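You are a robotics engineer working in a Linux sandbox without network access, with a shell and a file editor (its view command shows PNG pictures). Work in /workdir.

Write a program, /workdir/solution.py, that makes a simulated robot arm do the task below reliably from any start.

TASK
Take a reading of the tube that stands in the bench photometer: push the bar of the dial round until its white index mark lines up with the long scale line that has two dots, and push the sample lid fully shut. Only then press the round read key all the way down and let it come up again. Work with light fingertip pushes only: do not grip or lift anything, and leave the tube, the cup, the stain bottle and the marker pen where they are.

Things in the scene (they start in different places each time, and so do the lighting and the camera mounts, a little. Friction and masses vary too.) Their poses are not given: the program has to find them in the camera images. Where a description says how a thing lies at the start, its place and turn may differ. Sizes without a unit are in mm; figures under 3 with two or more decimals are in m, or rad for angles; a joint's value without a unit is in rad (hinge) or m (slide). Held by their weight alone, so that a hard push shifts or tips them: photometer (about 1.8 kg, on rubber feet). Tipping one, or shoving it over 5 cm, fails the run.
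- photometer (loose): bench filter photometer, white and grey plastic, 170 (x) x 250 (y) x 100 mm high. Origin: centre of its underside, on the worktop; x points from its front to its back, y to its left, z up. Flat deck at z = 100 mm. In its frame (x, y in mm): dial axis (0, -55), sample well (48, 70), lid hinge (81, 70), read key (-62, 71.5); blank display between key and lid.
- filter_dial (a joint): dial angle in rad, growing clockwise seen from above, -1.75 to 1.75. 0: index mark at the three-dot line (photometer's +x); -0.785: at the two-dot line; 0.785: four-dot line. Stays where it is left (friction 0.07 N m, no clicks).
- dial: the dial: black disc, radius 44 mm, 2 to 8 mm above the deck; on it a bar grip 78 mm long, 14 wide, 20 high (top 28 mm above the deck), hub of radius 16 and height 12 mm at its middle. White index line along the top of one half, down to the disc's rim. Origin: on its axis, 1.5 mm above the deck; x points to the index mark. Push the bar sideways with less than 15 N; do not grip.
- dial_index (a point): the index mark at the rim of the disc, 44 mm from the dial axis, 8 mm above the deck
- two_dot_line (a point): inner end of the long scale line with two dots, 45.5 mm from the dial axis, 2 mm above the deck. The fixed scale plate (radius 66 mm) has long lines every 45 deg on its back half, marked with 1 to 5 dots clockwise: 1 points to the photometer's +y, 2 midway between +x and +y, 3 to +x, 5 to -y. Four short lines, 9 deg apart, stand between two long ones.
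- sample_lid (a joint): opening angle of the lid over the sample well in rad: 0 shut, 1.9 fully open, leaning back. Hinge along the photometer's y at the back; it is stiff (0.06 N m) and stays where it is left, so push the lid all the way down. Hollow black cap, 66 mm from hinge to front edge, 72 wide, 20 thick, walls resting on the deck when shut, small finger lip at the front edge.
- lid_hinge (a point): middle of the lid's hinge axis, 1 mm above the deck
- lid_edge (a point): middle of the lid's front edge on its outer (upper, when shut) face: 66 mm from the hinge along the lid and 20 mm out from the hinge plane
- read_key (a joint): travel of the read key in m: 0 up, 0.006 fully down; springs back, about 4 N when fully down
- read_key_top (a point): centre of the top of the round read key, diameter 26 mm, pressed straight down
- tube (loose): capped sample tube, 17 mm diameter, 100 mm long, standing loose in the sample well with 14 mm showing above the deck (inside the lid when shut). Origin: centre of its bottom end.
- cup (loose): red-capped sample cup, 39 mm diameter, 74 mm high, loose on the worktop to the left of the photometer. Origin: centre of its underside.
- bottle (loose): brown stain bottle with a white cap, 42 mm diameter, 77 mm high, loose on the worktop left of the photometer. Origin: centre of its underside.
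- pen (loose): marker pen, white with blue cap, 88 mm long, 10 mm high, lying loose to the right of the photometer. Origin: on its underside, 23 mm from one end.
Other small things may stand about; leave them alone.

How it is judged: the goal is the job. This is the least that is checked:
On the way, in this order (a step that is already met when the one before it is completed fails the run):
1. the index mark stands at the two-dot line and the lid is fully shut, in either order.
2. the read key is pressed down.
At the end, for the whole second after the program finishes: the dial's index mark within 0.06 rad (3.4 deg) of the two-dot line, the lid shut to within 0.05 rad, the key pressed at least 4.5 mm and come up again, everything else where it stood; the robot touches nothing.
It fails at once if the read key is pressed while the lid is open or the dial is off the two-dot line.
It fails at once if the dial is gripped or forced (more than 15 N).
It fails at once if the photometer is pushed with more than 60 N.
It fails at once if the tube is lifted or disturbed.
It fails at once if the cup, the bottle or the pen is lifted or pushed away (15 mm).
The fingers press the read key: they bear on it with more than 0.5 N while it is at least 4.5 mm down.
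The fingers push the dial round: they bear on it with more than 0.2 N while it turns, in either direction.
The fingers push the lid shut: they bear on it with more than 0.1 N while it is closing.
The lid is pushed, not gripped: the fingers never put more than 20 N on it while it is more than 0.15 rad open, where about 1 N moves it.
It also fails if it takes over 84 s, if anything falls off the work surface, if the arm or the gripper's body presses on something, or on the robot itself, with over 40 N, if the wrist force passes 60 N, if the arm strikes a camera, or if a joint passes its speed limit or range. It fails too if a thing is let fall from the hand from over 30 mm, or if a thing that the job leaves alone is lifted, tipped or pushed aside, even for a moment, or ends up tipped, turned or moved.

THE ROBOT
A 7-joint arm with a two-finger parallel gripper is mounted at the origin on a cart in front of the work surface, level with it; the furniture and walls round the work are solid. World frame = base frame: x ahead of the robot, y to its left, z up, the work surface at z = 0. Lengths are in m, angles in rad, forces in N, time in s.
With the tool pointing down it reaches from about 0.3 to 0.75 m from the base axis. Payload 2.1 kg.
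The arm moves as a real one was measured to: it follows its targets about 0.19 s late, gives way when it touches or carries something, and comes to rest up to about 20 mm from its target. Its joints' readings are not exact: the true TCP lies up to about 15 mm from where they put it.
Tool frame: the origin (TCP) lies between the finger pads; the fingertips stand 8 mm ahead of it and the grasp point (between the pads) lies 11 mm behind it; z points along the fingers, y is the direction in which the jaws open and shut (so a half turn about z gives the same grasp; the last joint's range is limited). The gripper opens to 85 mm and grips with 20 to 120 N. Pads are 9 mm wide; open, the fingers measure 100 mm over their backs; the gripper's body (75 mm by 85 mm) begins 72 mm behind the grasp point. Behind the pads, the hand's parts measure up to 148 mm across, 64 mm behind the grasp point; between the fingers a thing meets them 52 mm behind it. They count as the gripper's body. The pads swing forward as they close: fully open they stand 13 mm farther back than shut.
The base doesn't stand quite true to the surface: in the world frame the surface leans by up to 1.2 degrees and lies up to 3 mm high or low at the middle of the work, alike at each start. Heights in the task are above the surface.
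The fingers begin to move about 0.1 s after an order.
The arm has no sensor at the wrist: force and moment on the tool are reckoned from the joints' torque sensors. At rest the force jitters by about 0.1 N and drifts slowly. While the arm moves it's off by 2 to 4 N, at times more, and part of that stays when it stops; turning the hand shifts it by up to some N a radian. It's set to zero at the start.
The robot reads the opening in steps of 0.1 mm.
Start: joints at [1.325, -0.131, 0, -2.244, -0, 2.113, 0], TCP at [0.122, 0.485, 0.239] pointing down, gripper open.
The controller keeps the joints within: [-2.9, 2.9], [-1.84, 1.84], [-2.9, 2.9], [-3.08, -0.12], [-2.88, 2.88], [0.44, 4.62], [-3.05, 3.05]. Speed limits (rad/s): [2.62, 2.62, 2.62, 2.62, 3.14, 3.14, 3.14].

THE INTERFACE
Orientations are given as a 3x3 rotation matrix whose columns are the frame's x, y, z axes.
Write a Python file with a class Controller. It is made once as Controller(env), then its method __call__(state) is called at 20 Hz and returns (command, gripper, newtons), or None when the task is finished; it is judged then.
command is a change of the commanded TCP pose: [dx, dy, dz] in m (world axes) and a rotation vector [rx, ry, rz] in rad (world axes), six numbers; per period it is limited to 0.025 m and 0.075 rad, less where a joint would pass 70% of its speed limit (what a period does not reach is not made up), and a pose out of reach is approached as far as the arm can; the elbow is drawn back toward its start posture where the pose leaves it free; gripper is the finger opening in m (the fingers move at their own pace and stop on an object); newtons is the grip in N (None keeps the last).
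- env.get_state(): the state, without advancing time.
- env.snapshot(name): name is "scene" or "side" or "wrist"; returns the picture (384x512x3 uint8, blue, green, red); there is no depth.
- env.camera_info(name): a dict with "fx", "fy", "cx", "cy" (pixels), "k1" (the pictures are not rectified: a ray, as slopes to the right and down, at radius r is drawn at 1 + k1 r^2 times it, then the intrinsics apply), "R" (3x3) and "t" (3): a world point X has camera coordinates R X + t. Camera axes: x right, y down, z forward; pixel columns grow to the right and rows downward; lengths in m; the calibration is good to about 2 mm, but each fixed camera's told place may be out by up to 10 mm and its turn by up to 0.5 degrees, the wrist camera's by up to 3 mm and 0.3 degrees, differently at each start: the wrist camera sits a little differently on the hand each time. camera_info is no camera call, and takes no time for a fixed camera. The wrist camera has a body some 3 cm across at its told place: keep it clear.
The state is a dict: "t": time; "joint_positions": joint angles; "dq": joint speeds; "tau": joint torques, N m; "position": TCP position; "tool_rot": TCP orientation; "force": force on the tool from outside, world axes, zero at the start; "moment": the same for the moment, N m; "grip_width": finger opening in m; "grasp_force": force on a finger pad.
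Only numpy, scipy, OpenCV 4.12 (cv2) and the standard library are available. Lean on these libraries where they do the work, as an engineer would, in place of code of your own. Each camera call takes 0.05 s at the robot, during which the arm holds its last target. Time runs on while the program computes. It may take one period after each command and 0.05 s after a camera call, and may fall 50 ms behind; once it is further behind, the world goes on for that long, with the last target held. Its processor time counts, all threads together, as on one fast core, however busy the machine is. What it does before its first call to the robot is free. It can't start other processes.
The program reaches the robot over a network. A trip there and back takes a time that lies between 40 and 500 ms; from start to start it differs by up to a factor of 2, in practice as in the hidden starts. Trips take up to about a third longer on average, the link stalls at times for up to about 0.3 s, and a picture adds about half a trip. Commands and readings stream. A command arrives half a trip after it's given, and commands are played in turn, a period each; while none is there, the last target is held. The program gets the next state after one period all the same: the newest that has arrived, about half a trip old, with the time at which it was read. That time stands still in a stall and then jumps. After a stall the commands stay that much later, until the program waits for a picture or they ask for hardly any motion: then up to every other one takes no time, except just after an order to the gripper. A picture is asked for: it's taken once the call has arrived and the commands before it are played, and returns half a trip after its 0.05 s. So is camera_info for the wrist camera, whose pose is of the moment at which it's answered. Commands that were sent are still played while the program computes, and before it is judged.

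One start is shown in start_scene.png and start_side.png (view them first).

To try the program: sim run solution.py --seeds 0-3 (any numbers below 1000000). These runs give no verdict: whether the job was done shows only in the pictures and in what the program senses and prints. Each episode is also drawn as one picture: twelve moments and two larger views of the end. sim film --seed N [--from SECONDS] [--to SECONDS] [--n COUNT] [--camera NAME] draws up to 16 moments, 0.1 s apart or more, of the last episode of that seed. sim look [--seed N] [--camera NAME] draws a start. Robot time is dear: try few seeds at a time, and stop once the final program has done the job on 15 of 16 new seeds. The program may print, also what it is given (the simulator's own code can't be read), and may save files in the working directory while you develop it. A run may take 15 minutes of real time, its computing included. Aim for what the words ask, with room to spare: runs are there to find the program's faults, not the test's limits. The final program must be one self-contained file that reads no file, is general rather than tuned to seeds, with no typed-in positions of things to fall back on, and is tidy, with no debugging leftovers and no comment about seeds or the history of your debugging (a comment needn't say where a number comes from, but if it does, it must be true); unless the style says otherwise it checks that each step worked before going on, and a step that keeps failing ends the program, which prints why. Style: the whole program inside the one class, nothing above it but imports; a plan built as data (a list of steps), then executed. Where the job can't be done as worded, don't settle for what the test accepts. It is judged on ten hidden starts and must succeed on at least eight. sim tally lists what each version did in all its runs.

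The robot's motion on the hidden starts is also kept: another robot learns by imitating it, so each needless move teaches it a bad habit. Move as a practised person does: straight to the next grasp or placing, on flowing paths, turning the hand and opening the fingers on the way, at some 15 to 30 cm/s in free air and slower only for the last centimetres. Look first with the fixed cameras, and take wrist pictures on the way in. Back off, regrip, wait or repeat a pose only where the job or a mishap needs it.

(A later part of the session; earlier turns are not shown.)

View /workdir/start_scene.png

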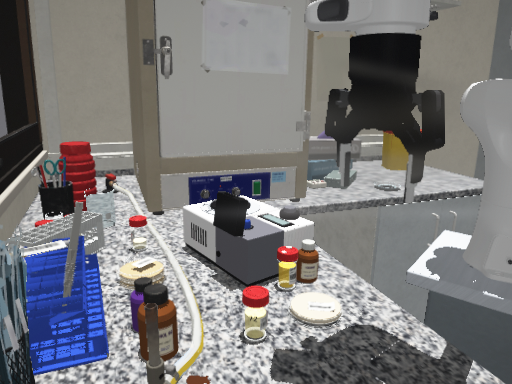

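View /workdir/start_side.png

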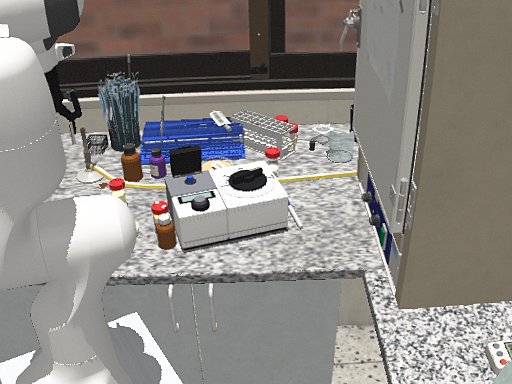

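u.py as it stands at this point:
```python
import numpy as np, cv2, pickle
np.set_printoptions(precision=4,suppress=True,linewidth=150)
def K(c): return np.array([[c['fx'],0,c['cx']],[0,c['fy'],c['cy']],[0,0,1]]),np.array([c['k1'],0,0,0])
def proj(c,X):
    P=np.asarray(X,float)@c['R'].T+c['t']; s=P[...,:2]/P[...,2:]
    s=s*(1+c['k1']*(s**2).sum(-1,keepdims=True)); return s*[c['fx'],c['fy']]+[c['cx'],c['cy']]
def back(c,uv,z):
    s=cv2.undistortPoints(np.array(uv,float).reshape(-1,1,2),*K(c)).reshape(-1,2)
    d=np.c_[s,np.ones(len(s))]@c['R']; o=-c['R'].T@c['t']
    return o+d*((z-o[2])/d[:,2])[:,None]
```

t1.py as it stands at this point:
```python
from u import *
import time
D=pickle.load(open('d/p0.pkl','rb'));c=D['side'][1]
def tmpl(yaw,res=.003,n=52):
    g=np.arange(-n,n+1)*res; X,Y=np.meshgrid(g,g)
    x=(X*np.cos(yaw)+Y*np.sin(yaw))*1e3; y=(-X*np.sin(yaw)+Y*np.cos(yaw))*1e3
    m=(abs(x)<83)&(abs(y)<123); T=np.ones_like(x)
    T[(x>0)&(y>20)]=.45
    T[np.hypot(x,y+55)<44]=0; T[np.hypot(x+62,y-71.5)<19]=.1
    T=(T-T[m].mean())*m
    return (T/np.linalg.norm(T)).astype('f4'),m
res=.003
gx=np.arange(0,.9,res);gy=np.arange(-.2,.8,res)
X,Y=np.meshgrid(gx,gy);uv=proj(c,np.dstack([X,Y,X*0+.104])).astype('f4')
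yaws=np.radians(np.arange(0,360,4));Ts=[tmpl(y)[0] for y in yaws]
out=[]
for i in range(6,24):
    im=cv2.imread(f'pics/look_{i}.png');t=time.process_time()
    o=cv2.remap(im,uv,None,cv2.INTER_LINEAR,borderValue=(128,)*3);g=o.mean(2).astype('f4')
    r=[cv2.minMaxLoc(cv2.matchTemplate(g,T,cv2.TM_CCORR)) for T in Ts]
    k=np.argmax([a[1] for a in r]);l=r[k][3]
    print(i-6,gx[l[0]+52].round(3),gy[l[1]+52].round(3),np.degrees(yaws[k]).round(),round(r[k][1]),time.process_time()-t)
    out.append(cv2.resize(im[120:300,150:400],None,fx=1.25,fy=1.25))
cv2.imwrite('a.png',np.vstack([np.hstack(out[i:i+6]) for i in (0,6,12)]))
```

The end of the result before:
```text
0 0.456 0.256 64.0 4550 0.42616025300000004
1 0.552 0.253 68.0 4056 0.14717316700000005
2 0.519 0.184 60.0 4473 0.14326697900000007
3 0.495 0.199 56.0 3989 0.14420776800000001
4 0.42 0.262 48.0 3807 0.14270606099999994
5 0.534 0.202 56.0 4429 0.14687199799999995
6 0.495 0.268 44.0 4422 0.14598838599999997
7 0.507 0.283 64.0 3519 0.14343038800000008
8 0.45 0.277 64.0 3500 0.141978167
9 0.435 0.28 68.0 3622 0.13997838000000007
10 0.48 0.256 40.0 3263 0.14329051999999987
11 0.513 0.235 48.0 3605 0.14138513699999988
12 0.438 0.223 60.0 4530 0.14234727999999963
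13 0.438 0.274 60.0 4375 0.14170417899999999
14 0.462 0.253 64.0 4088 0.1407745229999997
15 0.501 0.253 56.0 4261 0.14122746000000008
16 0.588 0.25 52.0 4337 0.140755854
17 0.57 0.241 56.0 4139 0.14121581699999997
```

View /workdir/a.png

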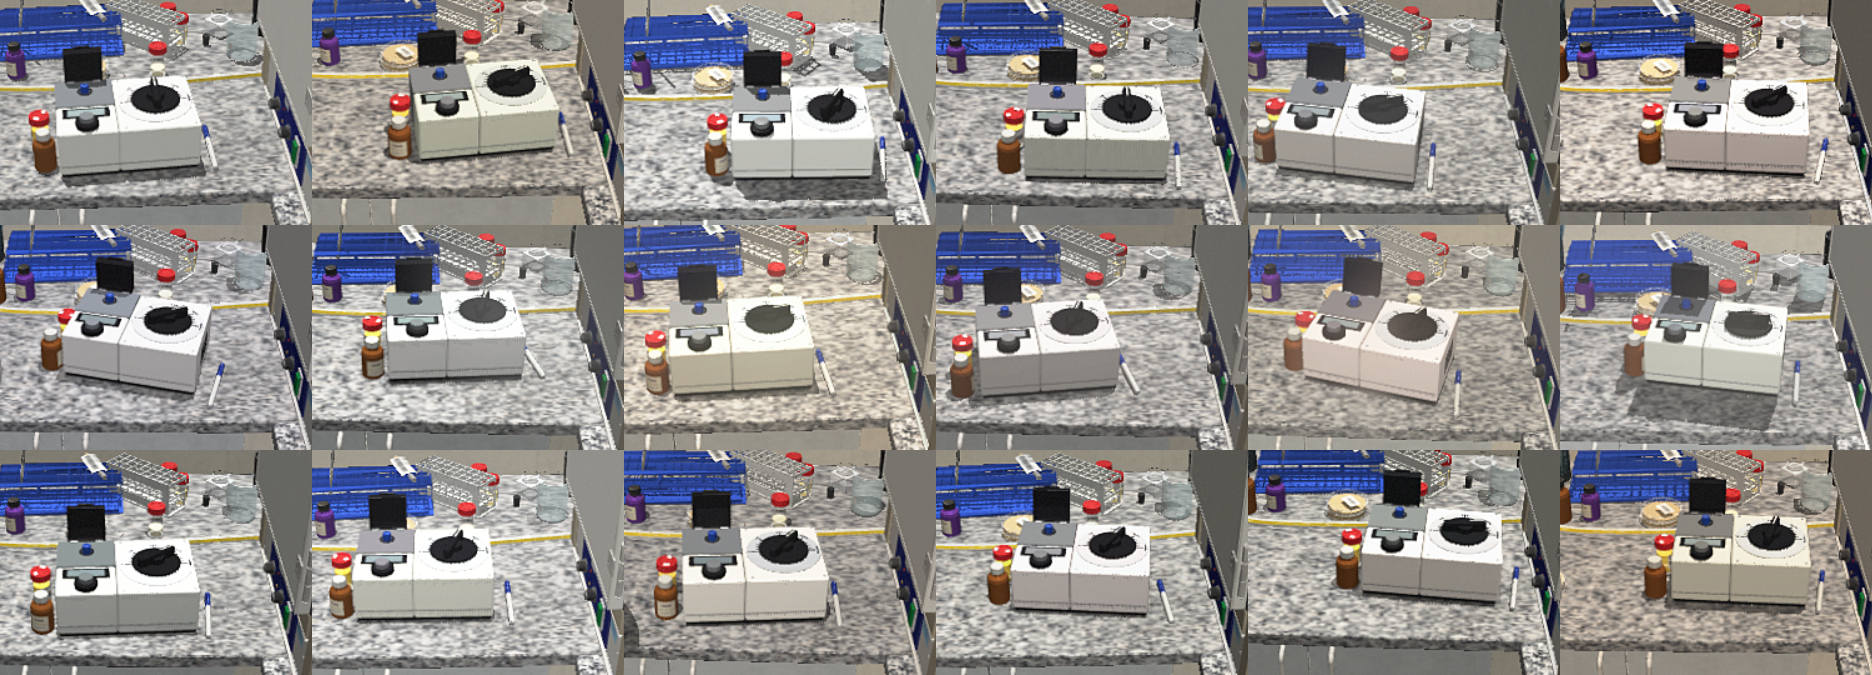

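```bash
cd /workdir; cat > probe2.py <<'E'
import numpy as np, cv2, pickle, os
from scipy.spatial.transform import Rotation as Ro
class Controller:
    def __init__(s, env):
        s.env=env; s.st=env.get_state(); s.p=s.st['position'].copy(); s.R=s.st['tool_rot'].copy(); s.log=[]; s.pics=[]; s.g=s.run()
    def __call__(s,st):
        s.st=st; s.log.append((st,s.p.copy(),s.R.copy())); return next(s.g,None)
    def go(s,p,yaw,T,hold=0):
        R=np.array([[np.cos(yaw),np.sin(yaw),0],[np.sin(yaw),-np.cos(yaw),0],[0,0,-1]])
        d=np.array(p)-s.p; r=Ro.from_matrix(R@s.R.T).as_rotvec(); n=int(T*20); u=np.linspace(0,1,n+1); u=np.diff(u**3*(10-15*u+6*u*u))
        for k in u:
            s.p=s.p+k*d; s.R=Ro.from_rotvec(k*r).as_matrix()@s.R
            yield np.r_[k*d,k*r],0.,20
        for _ in range(int(hold*20)): yield np.zeros(6),0.,20
    def pic(s):
        t=s.env.get_state()['t'];im=s.env.snapshot('wrist'); a=s.env.get_state(); c=s.env.camera_info('wrist'); b=s.env.get_state(); s.pics.append((im,c,a,b)); print(t,a['t'],b['t'],b['position']-s.p,b['force'])
    def run(s):
        y=np.radians(64); M=Ro.from_euler('z',y).as_matrix(); W=lambda *v:M@v+[.456,.256,.1]
        s.pic()
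        yield from s.go(W(0,0,.14),y+.3,2,1); s.pic()
        yield from s.go(W(.03,-.055,.06),y+.6,1.2,1); s.pic()
        yield from s.go(W(.03,-.035,.06),y+.6,2,1); s.pic()
        for i in range(3): yield from s.go(W(.03,-.035-.002*(i+1),.06),y+.6,.2,.5)
        yield from s.go(W(.10,.07,.11),y,1.2,1); s.pic()
        yield from s.go(W(-.04,.07,.06),y,1.2,1); s.pic()
        pickle.dump((s.log,s.pics),open('/workdir/d/q.pkl','wb'))
E
sim run probe2.py --seeds 0; python3 -c "
from u import *
from scipy.spatial.transform import Rotation as Ro
L,P=pickle.load(open('d/q.pkl','rb'))
for i,(st,p,R) in enumerate(L):
  if i%3==0: print(i,round(st['t'],2),(p*1e3).round(1),((st['position']-p)*1e3).round(1),(Ro.from_matrix(st['tool_rot']@R.T).as_rotvec()*1e3).round(),st['force'].round(1),st['grip_width'])
cv2.imwrite('a.png',np.vstack([np.hstack([p[0] for p in P[i:i+3]]) for i in (0,3)]))
for im,c,a,b in P: print(b['tool_rot'].T@(-c['R'].T@c['t']-b['position']),(c['R']@b['tool_rot']).ravel())
"
```

View /workdir/a.png

```text
seed 0: ran (17.66 s)
  peaks (forces smoothed over 0.04 s; joint_speed as a share of its limit): {'wrist_N': 1.24, 'joint_speed': 0.4}
  printed:
    0.0 0.1333 0.2167 [ 1.50226695e-06 -4.27423473e-08 -1.50035972e-07] [-0.03158571 -0.00966676  0.01094556]
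    3.2167 3.425 3.5 [-0.00424903 -0.00261991 -0.00255909] [-1.08423867  0.31047204 -1.30777615]
    5.7 5.8833 5.9833 [-0.00696096 -0.0024503  -0.00287334] [-2.90207029 -1.03396458 -0.68969883]
    8.9667 9.1667 9.2417 [ 0.001487    0.00313642 -0.00509512] [-0.30662432  0.023277   -0.23979855]
    13.5417 13.7417 13.85 [ 0.00028989  0.00430088 -0.00757143] [ 1.26965696 -0.177415   -0.60860844]
    16.0417 16.2417 16.3167 [-0.00201125  0.00572292 -0.00340796] [ 0.56917872  0.03468238 -0.54748255]
seed 0 drawn, picture: /workdir/pics/film_3_0.png
1 run
0 0.0 [121.6 484.8 237.8] [0. 0. 0.] [0. 0. 0.] [0. 0. 0.] 0.085342
3 0.36 [122.9 483.9 237.8] [-1.3  0.9 -0. ] [-0.  0. -0.] [-0.  -0.2  0. ] 0.085342
6 0.5 [130.5 478.7 237.9] [-8.9  6.1 -0.1] [-0.  0. -2.] [-0.  -0.1 -0.2] 0.070716
9 0.66 [148.  466.7 238. ] [-26.   18.   -0.2] [-0.  0. -8.] [-0.4 -0.   0.1] 0.047002
12 0.81 [176.1 447.5 238.2] [-48.9  35.1  -1.2] [ -2.   2. -24.] [-1.9  1.2  0.2] 0.024566
15 0.97 [213.6 421.8 238.4] [-68.7  52.   -4.3] [ -7.   7. -35.] [-2.   1.6 -0.9] 0.001136
18 1.12 [257.7 391.7 238.7] [-81.7  64.7  -6. ] [-11.  11. -42.] [-2.5  1.8 -1.6] 0.0
21 1.27 [304.5 359.7 239. ] [-87.2  70.6  -5.5] [-10.  11. -47.] [-1.8  1.1  0.4] 0.0
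24 1.42 [349.9 328.6 239.3] [-86.4  69.7  -4.3] [ -7.  11. -50.] [-1.9  2.3 -1.1] 0.0
27 1.57 [389.9 301.2 239.6] [-80.3  62.   -3.9] [ -3.  13. -50.] [-2.3  1.6 -0.6] 0.0
30 1.71 [421.4 279.7 239.8] [-74.5  49.   -4.5] [  2.  18. -48.] [-1.8  0.6 -1. ] 0.0
33 1.87 [442.5 265.3 239.9] [-58.5  31.4  -1.7] [ 11.  15. -41.] [-1.4  1.3 -1.1] 0.0
36 2.02 [453.1 258.  240. ] [-39.1  16.2  -0. ] [ 11.   6. -33.] [-1.9  1.4 -0.9] 0.0
39 2.17 [455.9 256.  240. ] [-20.5   3.8  -0.6] [  3.  -1. -25.] [-1.2  1.3 -1.5] 0.0
42 2.31 [456. 256. 240.] [-9.2 -2.3 -2. ] [ -2.  -3. -20.] [-2.2  1.5 -0.3] 0.0
45 2.47 [456. 256. 240.] [-4.4 -4.1 -3.1] [ -5.  -4. -19.] [-2.3  0.9 -1. ] 0.0
48 2.61 [456. 256. 240.] [-4.1 -3.2 -3.2] [ -6.  -4. -17.] [-1.6  0.4 -1.1] 0.0
51 2.77 [456. 256. 240.] [-4.4 -2.3 -2.9] [ -6.  -5. -16.] [-1.4  0.1 -1.4] 0.0
54 2.92 [456. 256. 240.] [-4.4 -2.3 -2.6] [ -5.  -5. -16.] [-1.3  0.  -1.4] 0.0
57 3.06 [456. 256. 240.] [-4.3 -2.5 -2.5] [ -5.  -6. -17.] [-0.9  0.2 -1.6] 0.0
60 3.22 [456. 256. 240.] [-4.2 -2.6 -2.5] [ -6.  -6. -17.] [-0.9  0.2 -1.5] 0.0
63 3.65 [457.  256.  238.7] [-5.2 -2.7 -1.3] [ -6.  -6. -22.] [-1.1  0.3 -1.4] 0.0
66 3.8 [462.5 256.3 231.7] [-10.7  -3.    5.6] [ -6.  -5. -47.] [-1.2  0.2 -1.3] 0.0
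69 3.95 [473.2 256.8 218. ] [-21.1  -3.9  17.9] [ -7.  -3. -88.] [-1.9  0.5 -0.3] 0.0
72 4.11 [487.3 257.4 200. ] [-31.5  -5.4  29.8] [  -8.    2. -123.] [-2.1  0.9  1. ] 0.0
75 4.26 [501.4 258.1 182. ] [-36.   -6.2  35.3] [  -7.    2. -140.] [-0.8 -0.3  0.8] 0.0
78 4.41 [512.1 258.6 168.3] [-33.6  -6.8  31. ] [  -8.    3. -128.] [-3.2  0.6 -0.7] 0.0
81 4.54 [517.6 258.8 161.3] [-26.9  -7.   20.9] [-11.   5. -99.] [-2.3  0.4  1. ] 0.0
84 4.71 [518.6 258.9 160. ] [-15.7  -6.8   5.1] [-16.   8. -51.] [-2.4  0.6  0.9] 0.0
87 4.85 [518.6 258.9 160. ] [-9.8 -6.3 -2.6] [-19.  10. -28.] [-2.7 -0.1 -0.3] 0.0
90 5.0 [518.6 258.9 160. ] [-7.6 -5.1 -3.9] [-19.  10. -20.] [-3.5  0.  -0.9] 0.0
93 5.15 [518.6 258.9 160. ] [-6.7 -3.8 -2.8] [-16.   9. -18.] [-3.5 -0.6 -0.8] 0.0
96 5.3 [518.6 258.9 160. ] [-6.6 -3.3 -2.5] [-15.   9. -18.] [-3.3 -0.8 -0.8] 0.0
99 5.46 [518.6 258.9 160. ] [-6.7 -3.1 -2.7] [-13.  10. -18.] [-3.4 -1.  -0.7] 0.0
102 5.6 [518.6 258.9 160. ] [-6.8 -2.9 -2.8] [-12.  11. -18.] [-3.3 -1.  -0.7] 0.0
105 6.03 [518.6 258.9 160. ] [-7.  -2.4 -2.9] [ -9.  12. -18.] [-2.8 -1.  -0.7] 0.0
108 6.17 [518.4 258.9 160. ] [-6.8 -2.5 -2.9] [ -9.  12. -18.] [-2.8 -0.9 -0.8] 0.0
111 6.33 [517.9 259.2 160. ] [-6.3 -2.6 -2.9] [ -9.  12. -18.] [-2.7 -0.9 -0.8] 0.0
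114 6.47 [516.7 259.8 160. ] [-5.4 -2.8 -3. ] [ -8.  13. -18.] [-2.5 -0.8 -0.5] 0.0
117 6.63 [515.  260.6 160. ] [-4.  -3.  -3.1] [ -7.  14. -17.] [-2.4 -0.8 -0.5] 0.0
120 6.78 [512.9 261.6 160. ] [-2.4 -3.  -3.1] [ -6.  14. -15.] [-2.4 -0.5 -0.7] 0.0
123 6.93 [510.4 262.8 160. ] [-0.8 -2.7 -3.2] [ -5.  15. -12.] [-2.3 -0.1 -0.5] 0.0
126 7.08 [507.9 264.1 160. ] [ 0.9 -2.2 -3.2] [-4. 15. -9.] [-2.5 -0.4 -0.8] 0.0
129 7.22 [505.6 265.2 160. ] [ 2.3 -1.5 -3.3] [-3. 16. -6.] [-2.1  0.2 -0.6] 0.0
132 7.38 [503.5 266.2 160. ] [ 3.1 -0.3 -3.4] [-3. 17. -2.] [-1.5 -0.8 -0.8] 0.0
135 7.53 [502.  266.9 160. ] [ 3.7  0.6 -3.4] [-2. 17.  1.] [-0.8 -0.7 -0.8] 0.0
138 7.68 [501.1 267.4 160. ] [ 3.4  1.6 -3.9] [-2. 18.  4.] [-0.5 -0.1 -0.8] 0.0
141 7.83 [500.7 267.6 160. ] [ 2.7  2.1 -4.4] [-2. 20.  6.] [-0.3  0.2 -0.9] 0.0
144 7.97 [500.6 267.6 160. ] [ 2.   2.6 -4.8] [-2. 21.  7.] [-0.1  0.1 -0.7] 0.0
147 8.12 [500.6 267.6 160. ] [ 1.7  2.8 -5. ] [-1. 21.  8.] [ 0.1  0.4 -0.5] 0.0
150 8.28 [500.6 267.6 160. ] [ 1.7  2.8 -5. ] [-1. 22.  8.] [ 0.1  0.3 -0.5] 0.0
153 8.42 [500.6 267.6 160. ] [ 1.7  2.8 -5. ] [-1. 22.  7.] [-0.1  0.2 -0.3] 0.0
156 8.57 [500.6 267.6 160. ] [ 1.6  2.9 -5. ] [-0. 22.  7.] [-0.   0.2 -0.3] 0.0
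159 8.73 [500.6 267.6 160. ] [ 1.6  3.  -5.1] [ 0. 22.  7.] [ 0.   0.2 -0.3] 0.0
162 8.88 [500.6 267.6 160. ] [ 1.6  3.  -5.1] [ 0. 23.  7.] [-0.1  0.2 -0.4] 0.0
165 9.3 [500.8 267.5 160. ] [ 1.3  3.2 -5.1] [ 1. 23.  7.] [-0.3  0.  -0.2] 0.0
168 9.44 [502.4 266.7 160. ] [-0.3  4.  -5.1] [ 1. 23.  7.] [-0.3  0.1 -0.1] 0.0
171 9.6 [502.4 266.7 160. ] [-0.1  3.6 -5.1] [ 1. 23.  7.] [-0.7  0.1 -0.2] 0.0
174 9.75 [502.4 266.7 160. ] [ 0.3  2.8 -5.1] [ 1. 23.  5.] [-1.1 -0.2 -0.3] 0.0
177 9.89 [502.4 266.7 160. ] [ 0.4  2.6 -5.1] [ 2. 23.  4.] [-1.2 -0.2 -0. ] 0.0
180 10.05 [503.3 266.3 160. ] [-0.6  3.2 -5.1] [ 2. 23.  5.] [-1.3 -0.2 -0.1] 0.0
183 10.19 [504.2 265.9 160. ] [-1.5  3.8 -5.1] [ 2. 24.  5.] [-1.  -0.1  0.2] 0.0
186 10.34 [504.2 265.9 160. ] [-1.3  3.3 -5.1] [ 2. 24.  4.] [-1.3 -0.1  0.2] 0.0
189 10.49 [504.2 265.9 160. ] [-0.8  2.5 -5.1] [ 2. 24.  2.] [-1.5  0.6 -0. ] 0.0
192 10.65 [504.2 265.9 160. ] [-0.8  2.4 -5.1] [ 3. 24.  2.] [-1.6  0.7  0.1] 0.0
195 10.79 [505.8 265.1 160. ] [-2.5  3.3 -5.1] [ 3. 24.  2.] [-1.7  0.6  0.2] 0.0
198 10.93 [506. 265. 160.] [-2.7  3.5 -5.1] [ 3. 24.  2.] [-1.7  0.7  0.2] 0.0
201 11.09 [506. 265. 160.] [-2.3  2.7 -5.1] [ 3. 24.  1.] [-2.   0.8 -0. ] 0.0
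204 11.23 [506. 265. 160.] [-2.   2.1 -5.2] [ 3. 24. -0.] [-2.3  0.7 -0.5] 0.0
207 11.39 [506.  265.1 160. ] [-1.9  2.  -5.2] [ 3. 24. -0.] [-2.6  0.7 -0.4] 0.0
210 11.54 [503.5 269.  161.8] [ 0.4 -1.7 -6.9] [ 4. 24. 21.] [-2.5  0.7 -0.6] 0.0
213 11.69 [495.5 282.  167.6] [  8.3 -14.5 -12.8] [ 5. 24. 91.] [-2.4  0.4 -0.5] 0.0
216 11.84 [482.1 303.7 177.3] [ 20.4 -33.5 -22.3] [  7.  24. 192.] [-1.1 -1.2 -1.3] 0.0
219 12.0 [466.1 329.5 188.9] [ 31.1 -47.4 -30.3] [ 13.  19. 259.] [-0.4 -2.2 -1.9] 0.0
222 12.14 [451.4 353.1 199.5] [ 35.3 -49.6 -33.3] [ 19.   9. 284.] [ 0.  -1.6 -1.3] 0.0
225 12.29 [441.4 369.4 206.8] [ 27.9 -37.5 -29.2] [ 23.   5. 244.] [-0.6  0.3 -1. ] 0.0
228 12.44 [437.3 376.  209.7] [ 15.3 -18.9 -20.1] [ 23.   4. 160.] [ 0.5  0.7 -1.4] 0.0
231 12.6 [436.9 376.6 210. ] [  3.9  -1.5 -11.1] [24.  3. 73.] [ 0.8  0.6 -0.4] 0.0
234 12.74 [436.9 376.6 210. ] [ 0.2  4.6 -7.8] [24.  4. 33.] [ 0.7  0.2 -0.7] 0.0
237 12.89 [436.9 376.6 210. ] [ 0.   4.8 -7.5] [24.  4. 20.] [ 1.4 -0.1 -0.9] 0.0
240 13.04 [436.9 376.6 210. ] [-0.1  4.7 -7.6] [24.  5. 16.] [ 1.5 -0.3 -0.7] 0.0
243 13.18 [436.9 376.6 210. ] [-0.1  4.7 -7.6] [24.  5. 15.] [ 1.6 -0.3 -0.6] 0.0
246 13.35 [436.9 376.6 210. ] [-0.1  4.7 -7.6] [24.  5. 15.] [ 1.4 -0.4 -0.6] 0.0
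249 13.49 [436.9 376.6 210. ] [-0.1  4.7 -7.6] [24.  5. 15.] [ 1.2 -0.3 -0.7] 0.0
252 13.94 [436.6 375.9 209.7] [ 0.6  4.9 -7.3] [23.  5. 14.] [ 1.1 -0.1 -0.6] 0.0
255 14.1 [433.  368.4 206.8] [ 4.3 12.3 -4.3] [23.  5. 14.] [ 1.   0.  -0.5] 0.0
258 14.26 [424.  350.2 199.5] [13.7 29.9  2.9] [23.  5. 13.] [ 0.5  0.6 -0.3] 0.0
261 14.39 [411.  323.4 188.9] [25.9 52.1 11.3] [19.  9.  8.] [1.1 1.4 0.7] 0.0
264 14.56 [396.8 294.3 177.3] [30.5 62.1 14.1] [ 3. 24. -7.] [ 0.2  1.2 -0.6] 0.0
267 14.7 [384.9 269.9 167.6] [30.9 62.8 14. ] [ -5.  28. -19.] [ 0.8  2.  -0.8] 0.0
270 14.85 [377.7 255.2 161.8] [24.2 48.3  8.8] [ -8.  31. -23.] [ 1.   0.8 -0.6] 0.0
273 14.99 [375.6 250.8 160. ] [14.  27.8  2. ] [ -8.  32. -25.] [ 0.1  0.8 -0.1] 0.0
276 15.16 [375.5 250.7 160. ] [ 3.1 10.5 -3.3] [ -6.  31. -25.] [-0.5 -0.5 -0.5] 0.0
279 15.3 [375.5 250.7 160. ] [-1.4  6.2 -4. ] [ -4.  28. -24.] [ 0.8 -0.1 -0. ] 0.0
282 15.45 [375.5 250.7 160. ] [-2.3  5.7 -3.5] [ -2.  26. -24.] [ 0.8  0.1 -0.6] 0.0
285 15.61 [375.5 250.7 160. ] [-2.1  5.8 -3.4] [ -2.  26. -24.] [ 0.8 -0.3 -0.7] 0.0
288 15.75 [375.5 250.7 160. ] [-2.1  5.8 -3.4] [ -2.  26. -24.] [ 1.  -0.2 -0.7] 0.0
291 15.91 [375.5 250.7 160. ] [-2.1  5.8 -3.4] [ -2.  26. -24.] [ 0.8 -0.  -0.7] 0.0
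294 16.04 [375.5 250.7 160. ] [-2.1  5.8 -3.4] [ -2.  26. -23.] [ 0.8 -0.1 -0.7] 0.0
[-0.0723 -0.0092 -0.1641] [ 0.0002 -1.      0.0006  0.9671  0.     -0.2543  0.2543  0.0006  0.9671]
[-0.0723 -0.0092 -0.1641] [ 0.0002 -1.      0.0006  0.9671  0.     -0.2543  0.2543  0.0006  0.9671]
[-0.0723 -0.0092 -0.1641] [ 0.0002 -1.      0.0006  0.9671  0.     -0.2543  0.2543  0.0006  0.9671]
[-0.0723 -0.0092 -0.1641] [ 0.0002 -1.      0.0006  0.9671  0.     -0.2543  0.2543  0.0006  0.9671]
[-0.0723 -0.0092 -0.1641] [ 0.0002 -1.      0.0006  0.9671  0.     -0.2544  0.2544  0.0006  0.9671]
[-0.0723 -0.0092 -0.1641] [ 0.0002 -1.      0.0006  0.9671  0.     -0.2543  0.2543  0.0006  0.9671]
```

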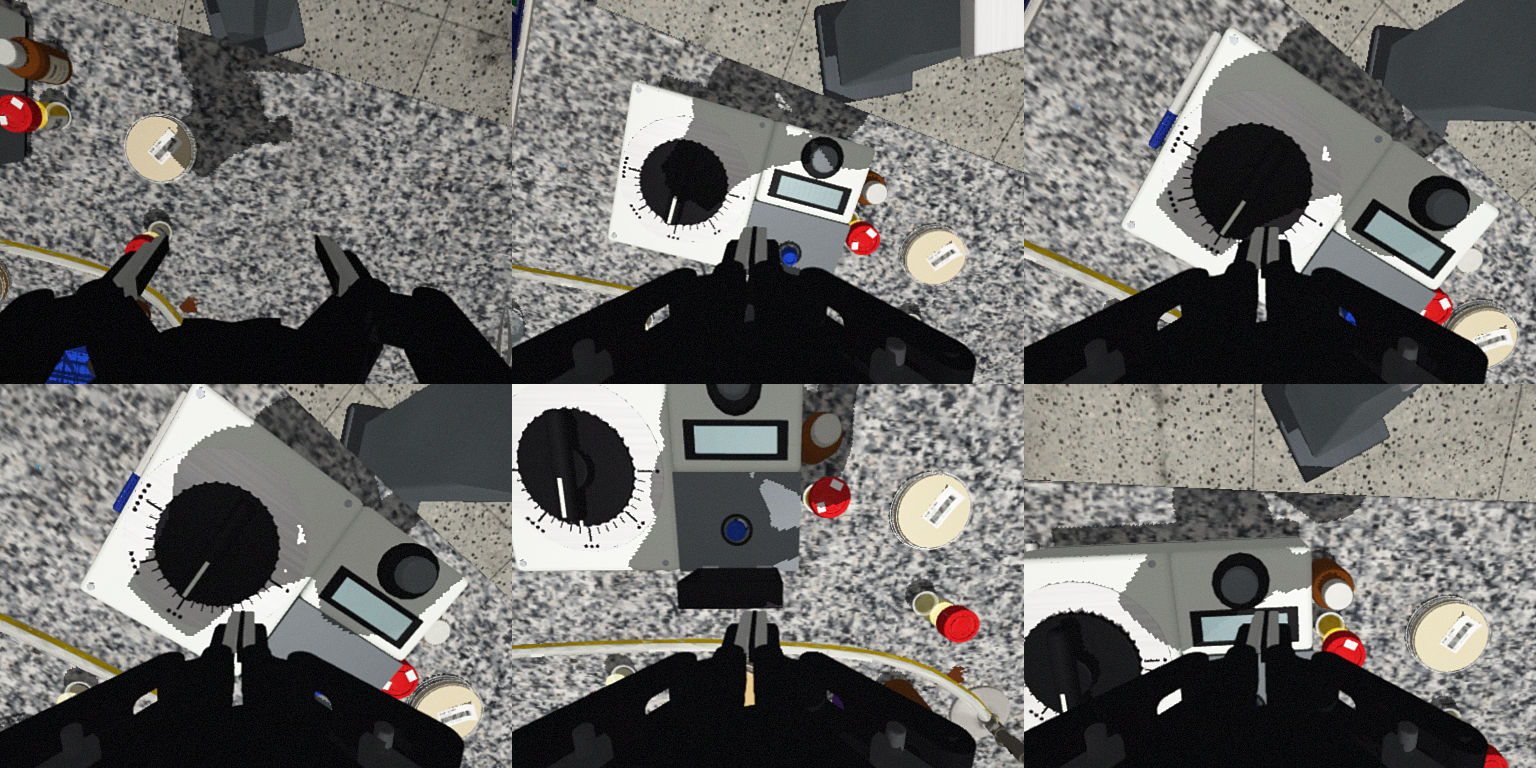

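```bash
cd /workdir; python3 -c "
from u import *
L,P=pickle.load(open('d/q.pkl','rb'))
g=lambda im:(255*(im/255.)**.6).astype('u1')
r=lambda im:cv2.resize(g(im),(840,630),interpolation=cv2.INTER_CUBIC)
cv2.imwrite('a.png',np.vstack([np.hstack([r(P[1][0][70:280,90:370]),r(P[4][0][0:255,0:340])]),np.hstack([r(P[3][0][80:290,100:380]),r(P[4][0][200:290,182:302])])]))
"
```

View /workdir/a.png

View /workdir/pics/film_3_0.png

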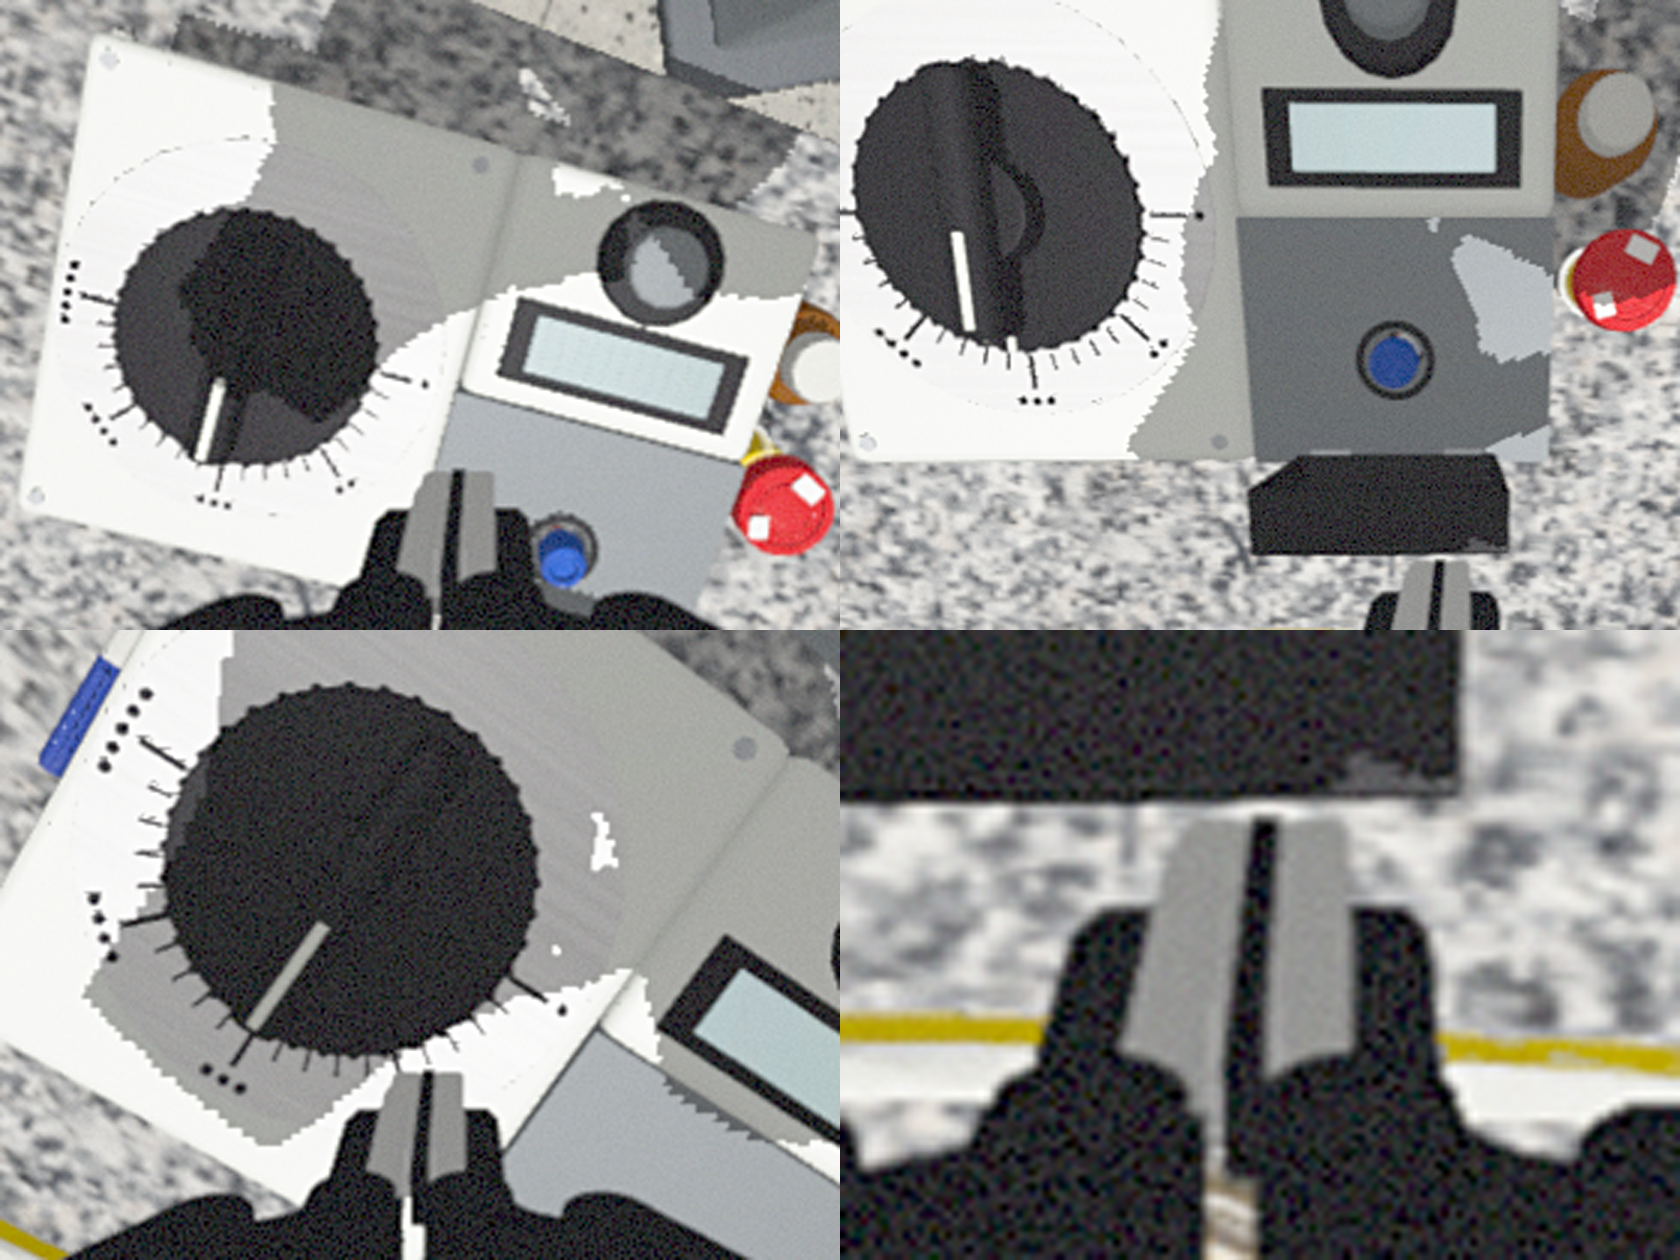

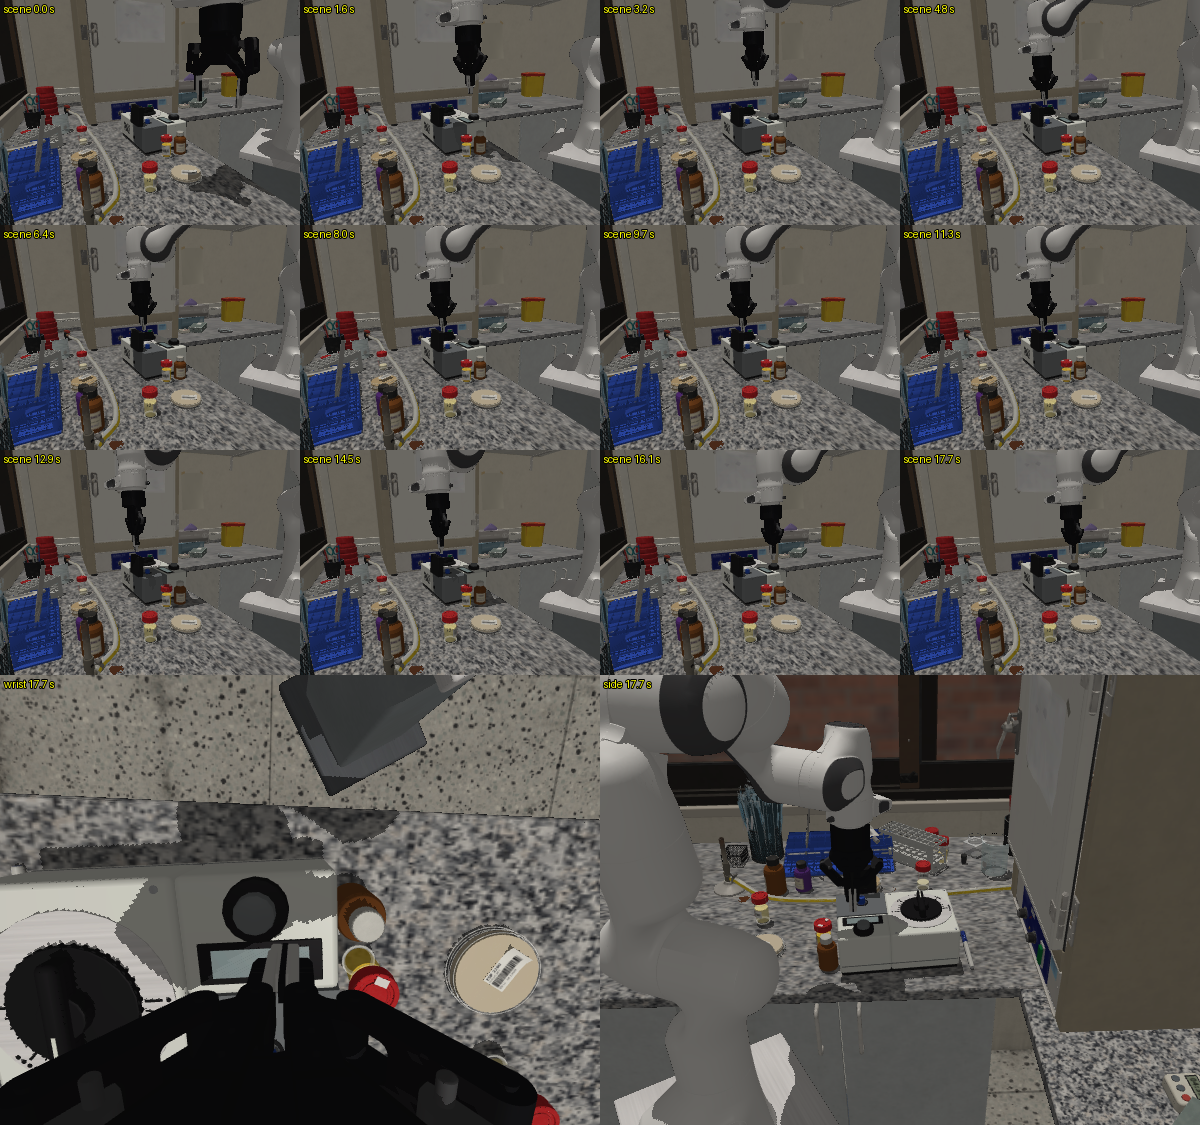

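```bash
cd /workdir; cat > t2.py <<'E'
from u import *
from scipy.spatial.transform import Rotation as Ro
L,P=pickle.load(open('d/q.pkl','rb'))
M=Ro.from_euler('z',64,degrees=True).as_matrix()
x,y=np.meshgrid(np.arange(-110,130,.33),np.arange(-140,140,.33),indexing='ij')
o=[]
for k in (1,3,4,5):
    im,c,a,b=P[k]
    X=np.dstack([-x+20,-y,0*x])*1e-3@M.T+[.456,.256,.1]
    r=cv2.remap(im,proj(c,X).astype('f4'),None,cv2.INTER_CUBIC); r=(255*(r/255.)**.6).astype('u1')
    for v in range(-100,140,20):
        i=int((20-v+110)/.33);cv2.line(r,(0,i),(12,i),(0,0,255));cv2.putText(r,str(v),(14,i+4),0,.4,(0,0,255))
    for v in range(-120,140,20):
        i=int((-v+140)/.33);cv2.line(r,(i,0),(i,12),(0,0,255));cv2.putText(r,str(v),(i-10,24),0,.4,(0,0,255))
    o.append(r)
cv2.imwrite('a.png',np.vstack([np.hstack(o[:2]),np.hstack(o[2:])]))
E
python3 t2.py; for s in 1 2 3 4 5 6; do sim look --seed $s --camera wrist; done; python3 -c "
import cv2,numpy as np
cv2.imwrite('b.png',np.vstack([cv2.resize(cv2.imread(f'pics/look_{i}.png')[222:272,110:370],None,fx=4,fy=4) for i in (5,24,25,26,27,28,29)]))"
```

View /workdir/a.png

View /workdir/b.png

```text
picture: /workdir/pics/look_24.png
picture: /workdir/pics/look_25.png
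picture: /workdir/pics/look_26.png
picture: /workdir/pics/look_27.png
picture: /workdir/pics/look_28.png
picture: /workdir/pics/look_29.png
```

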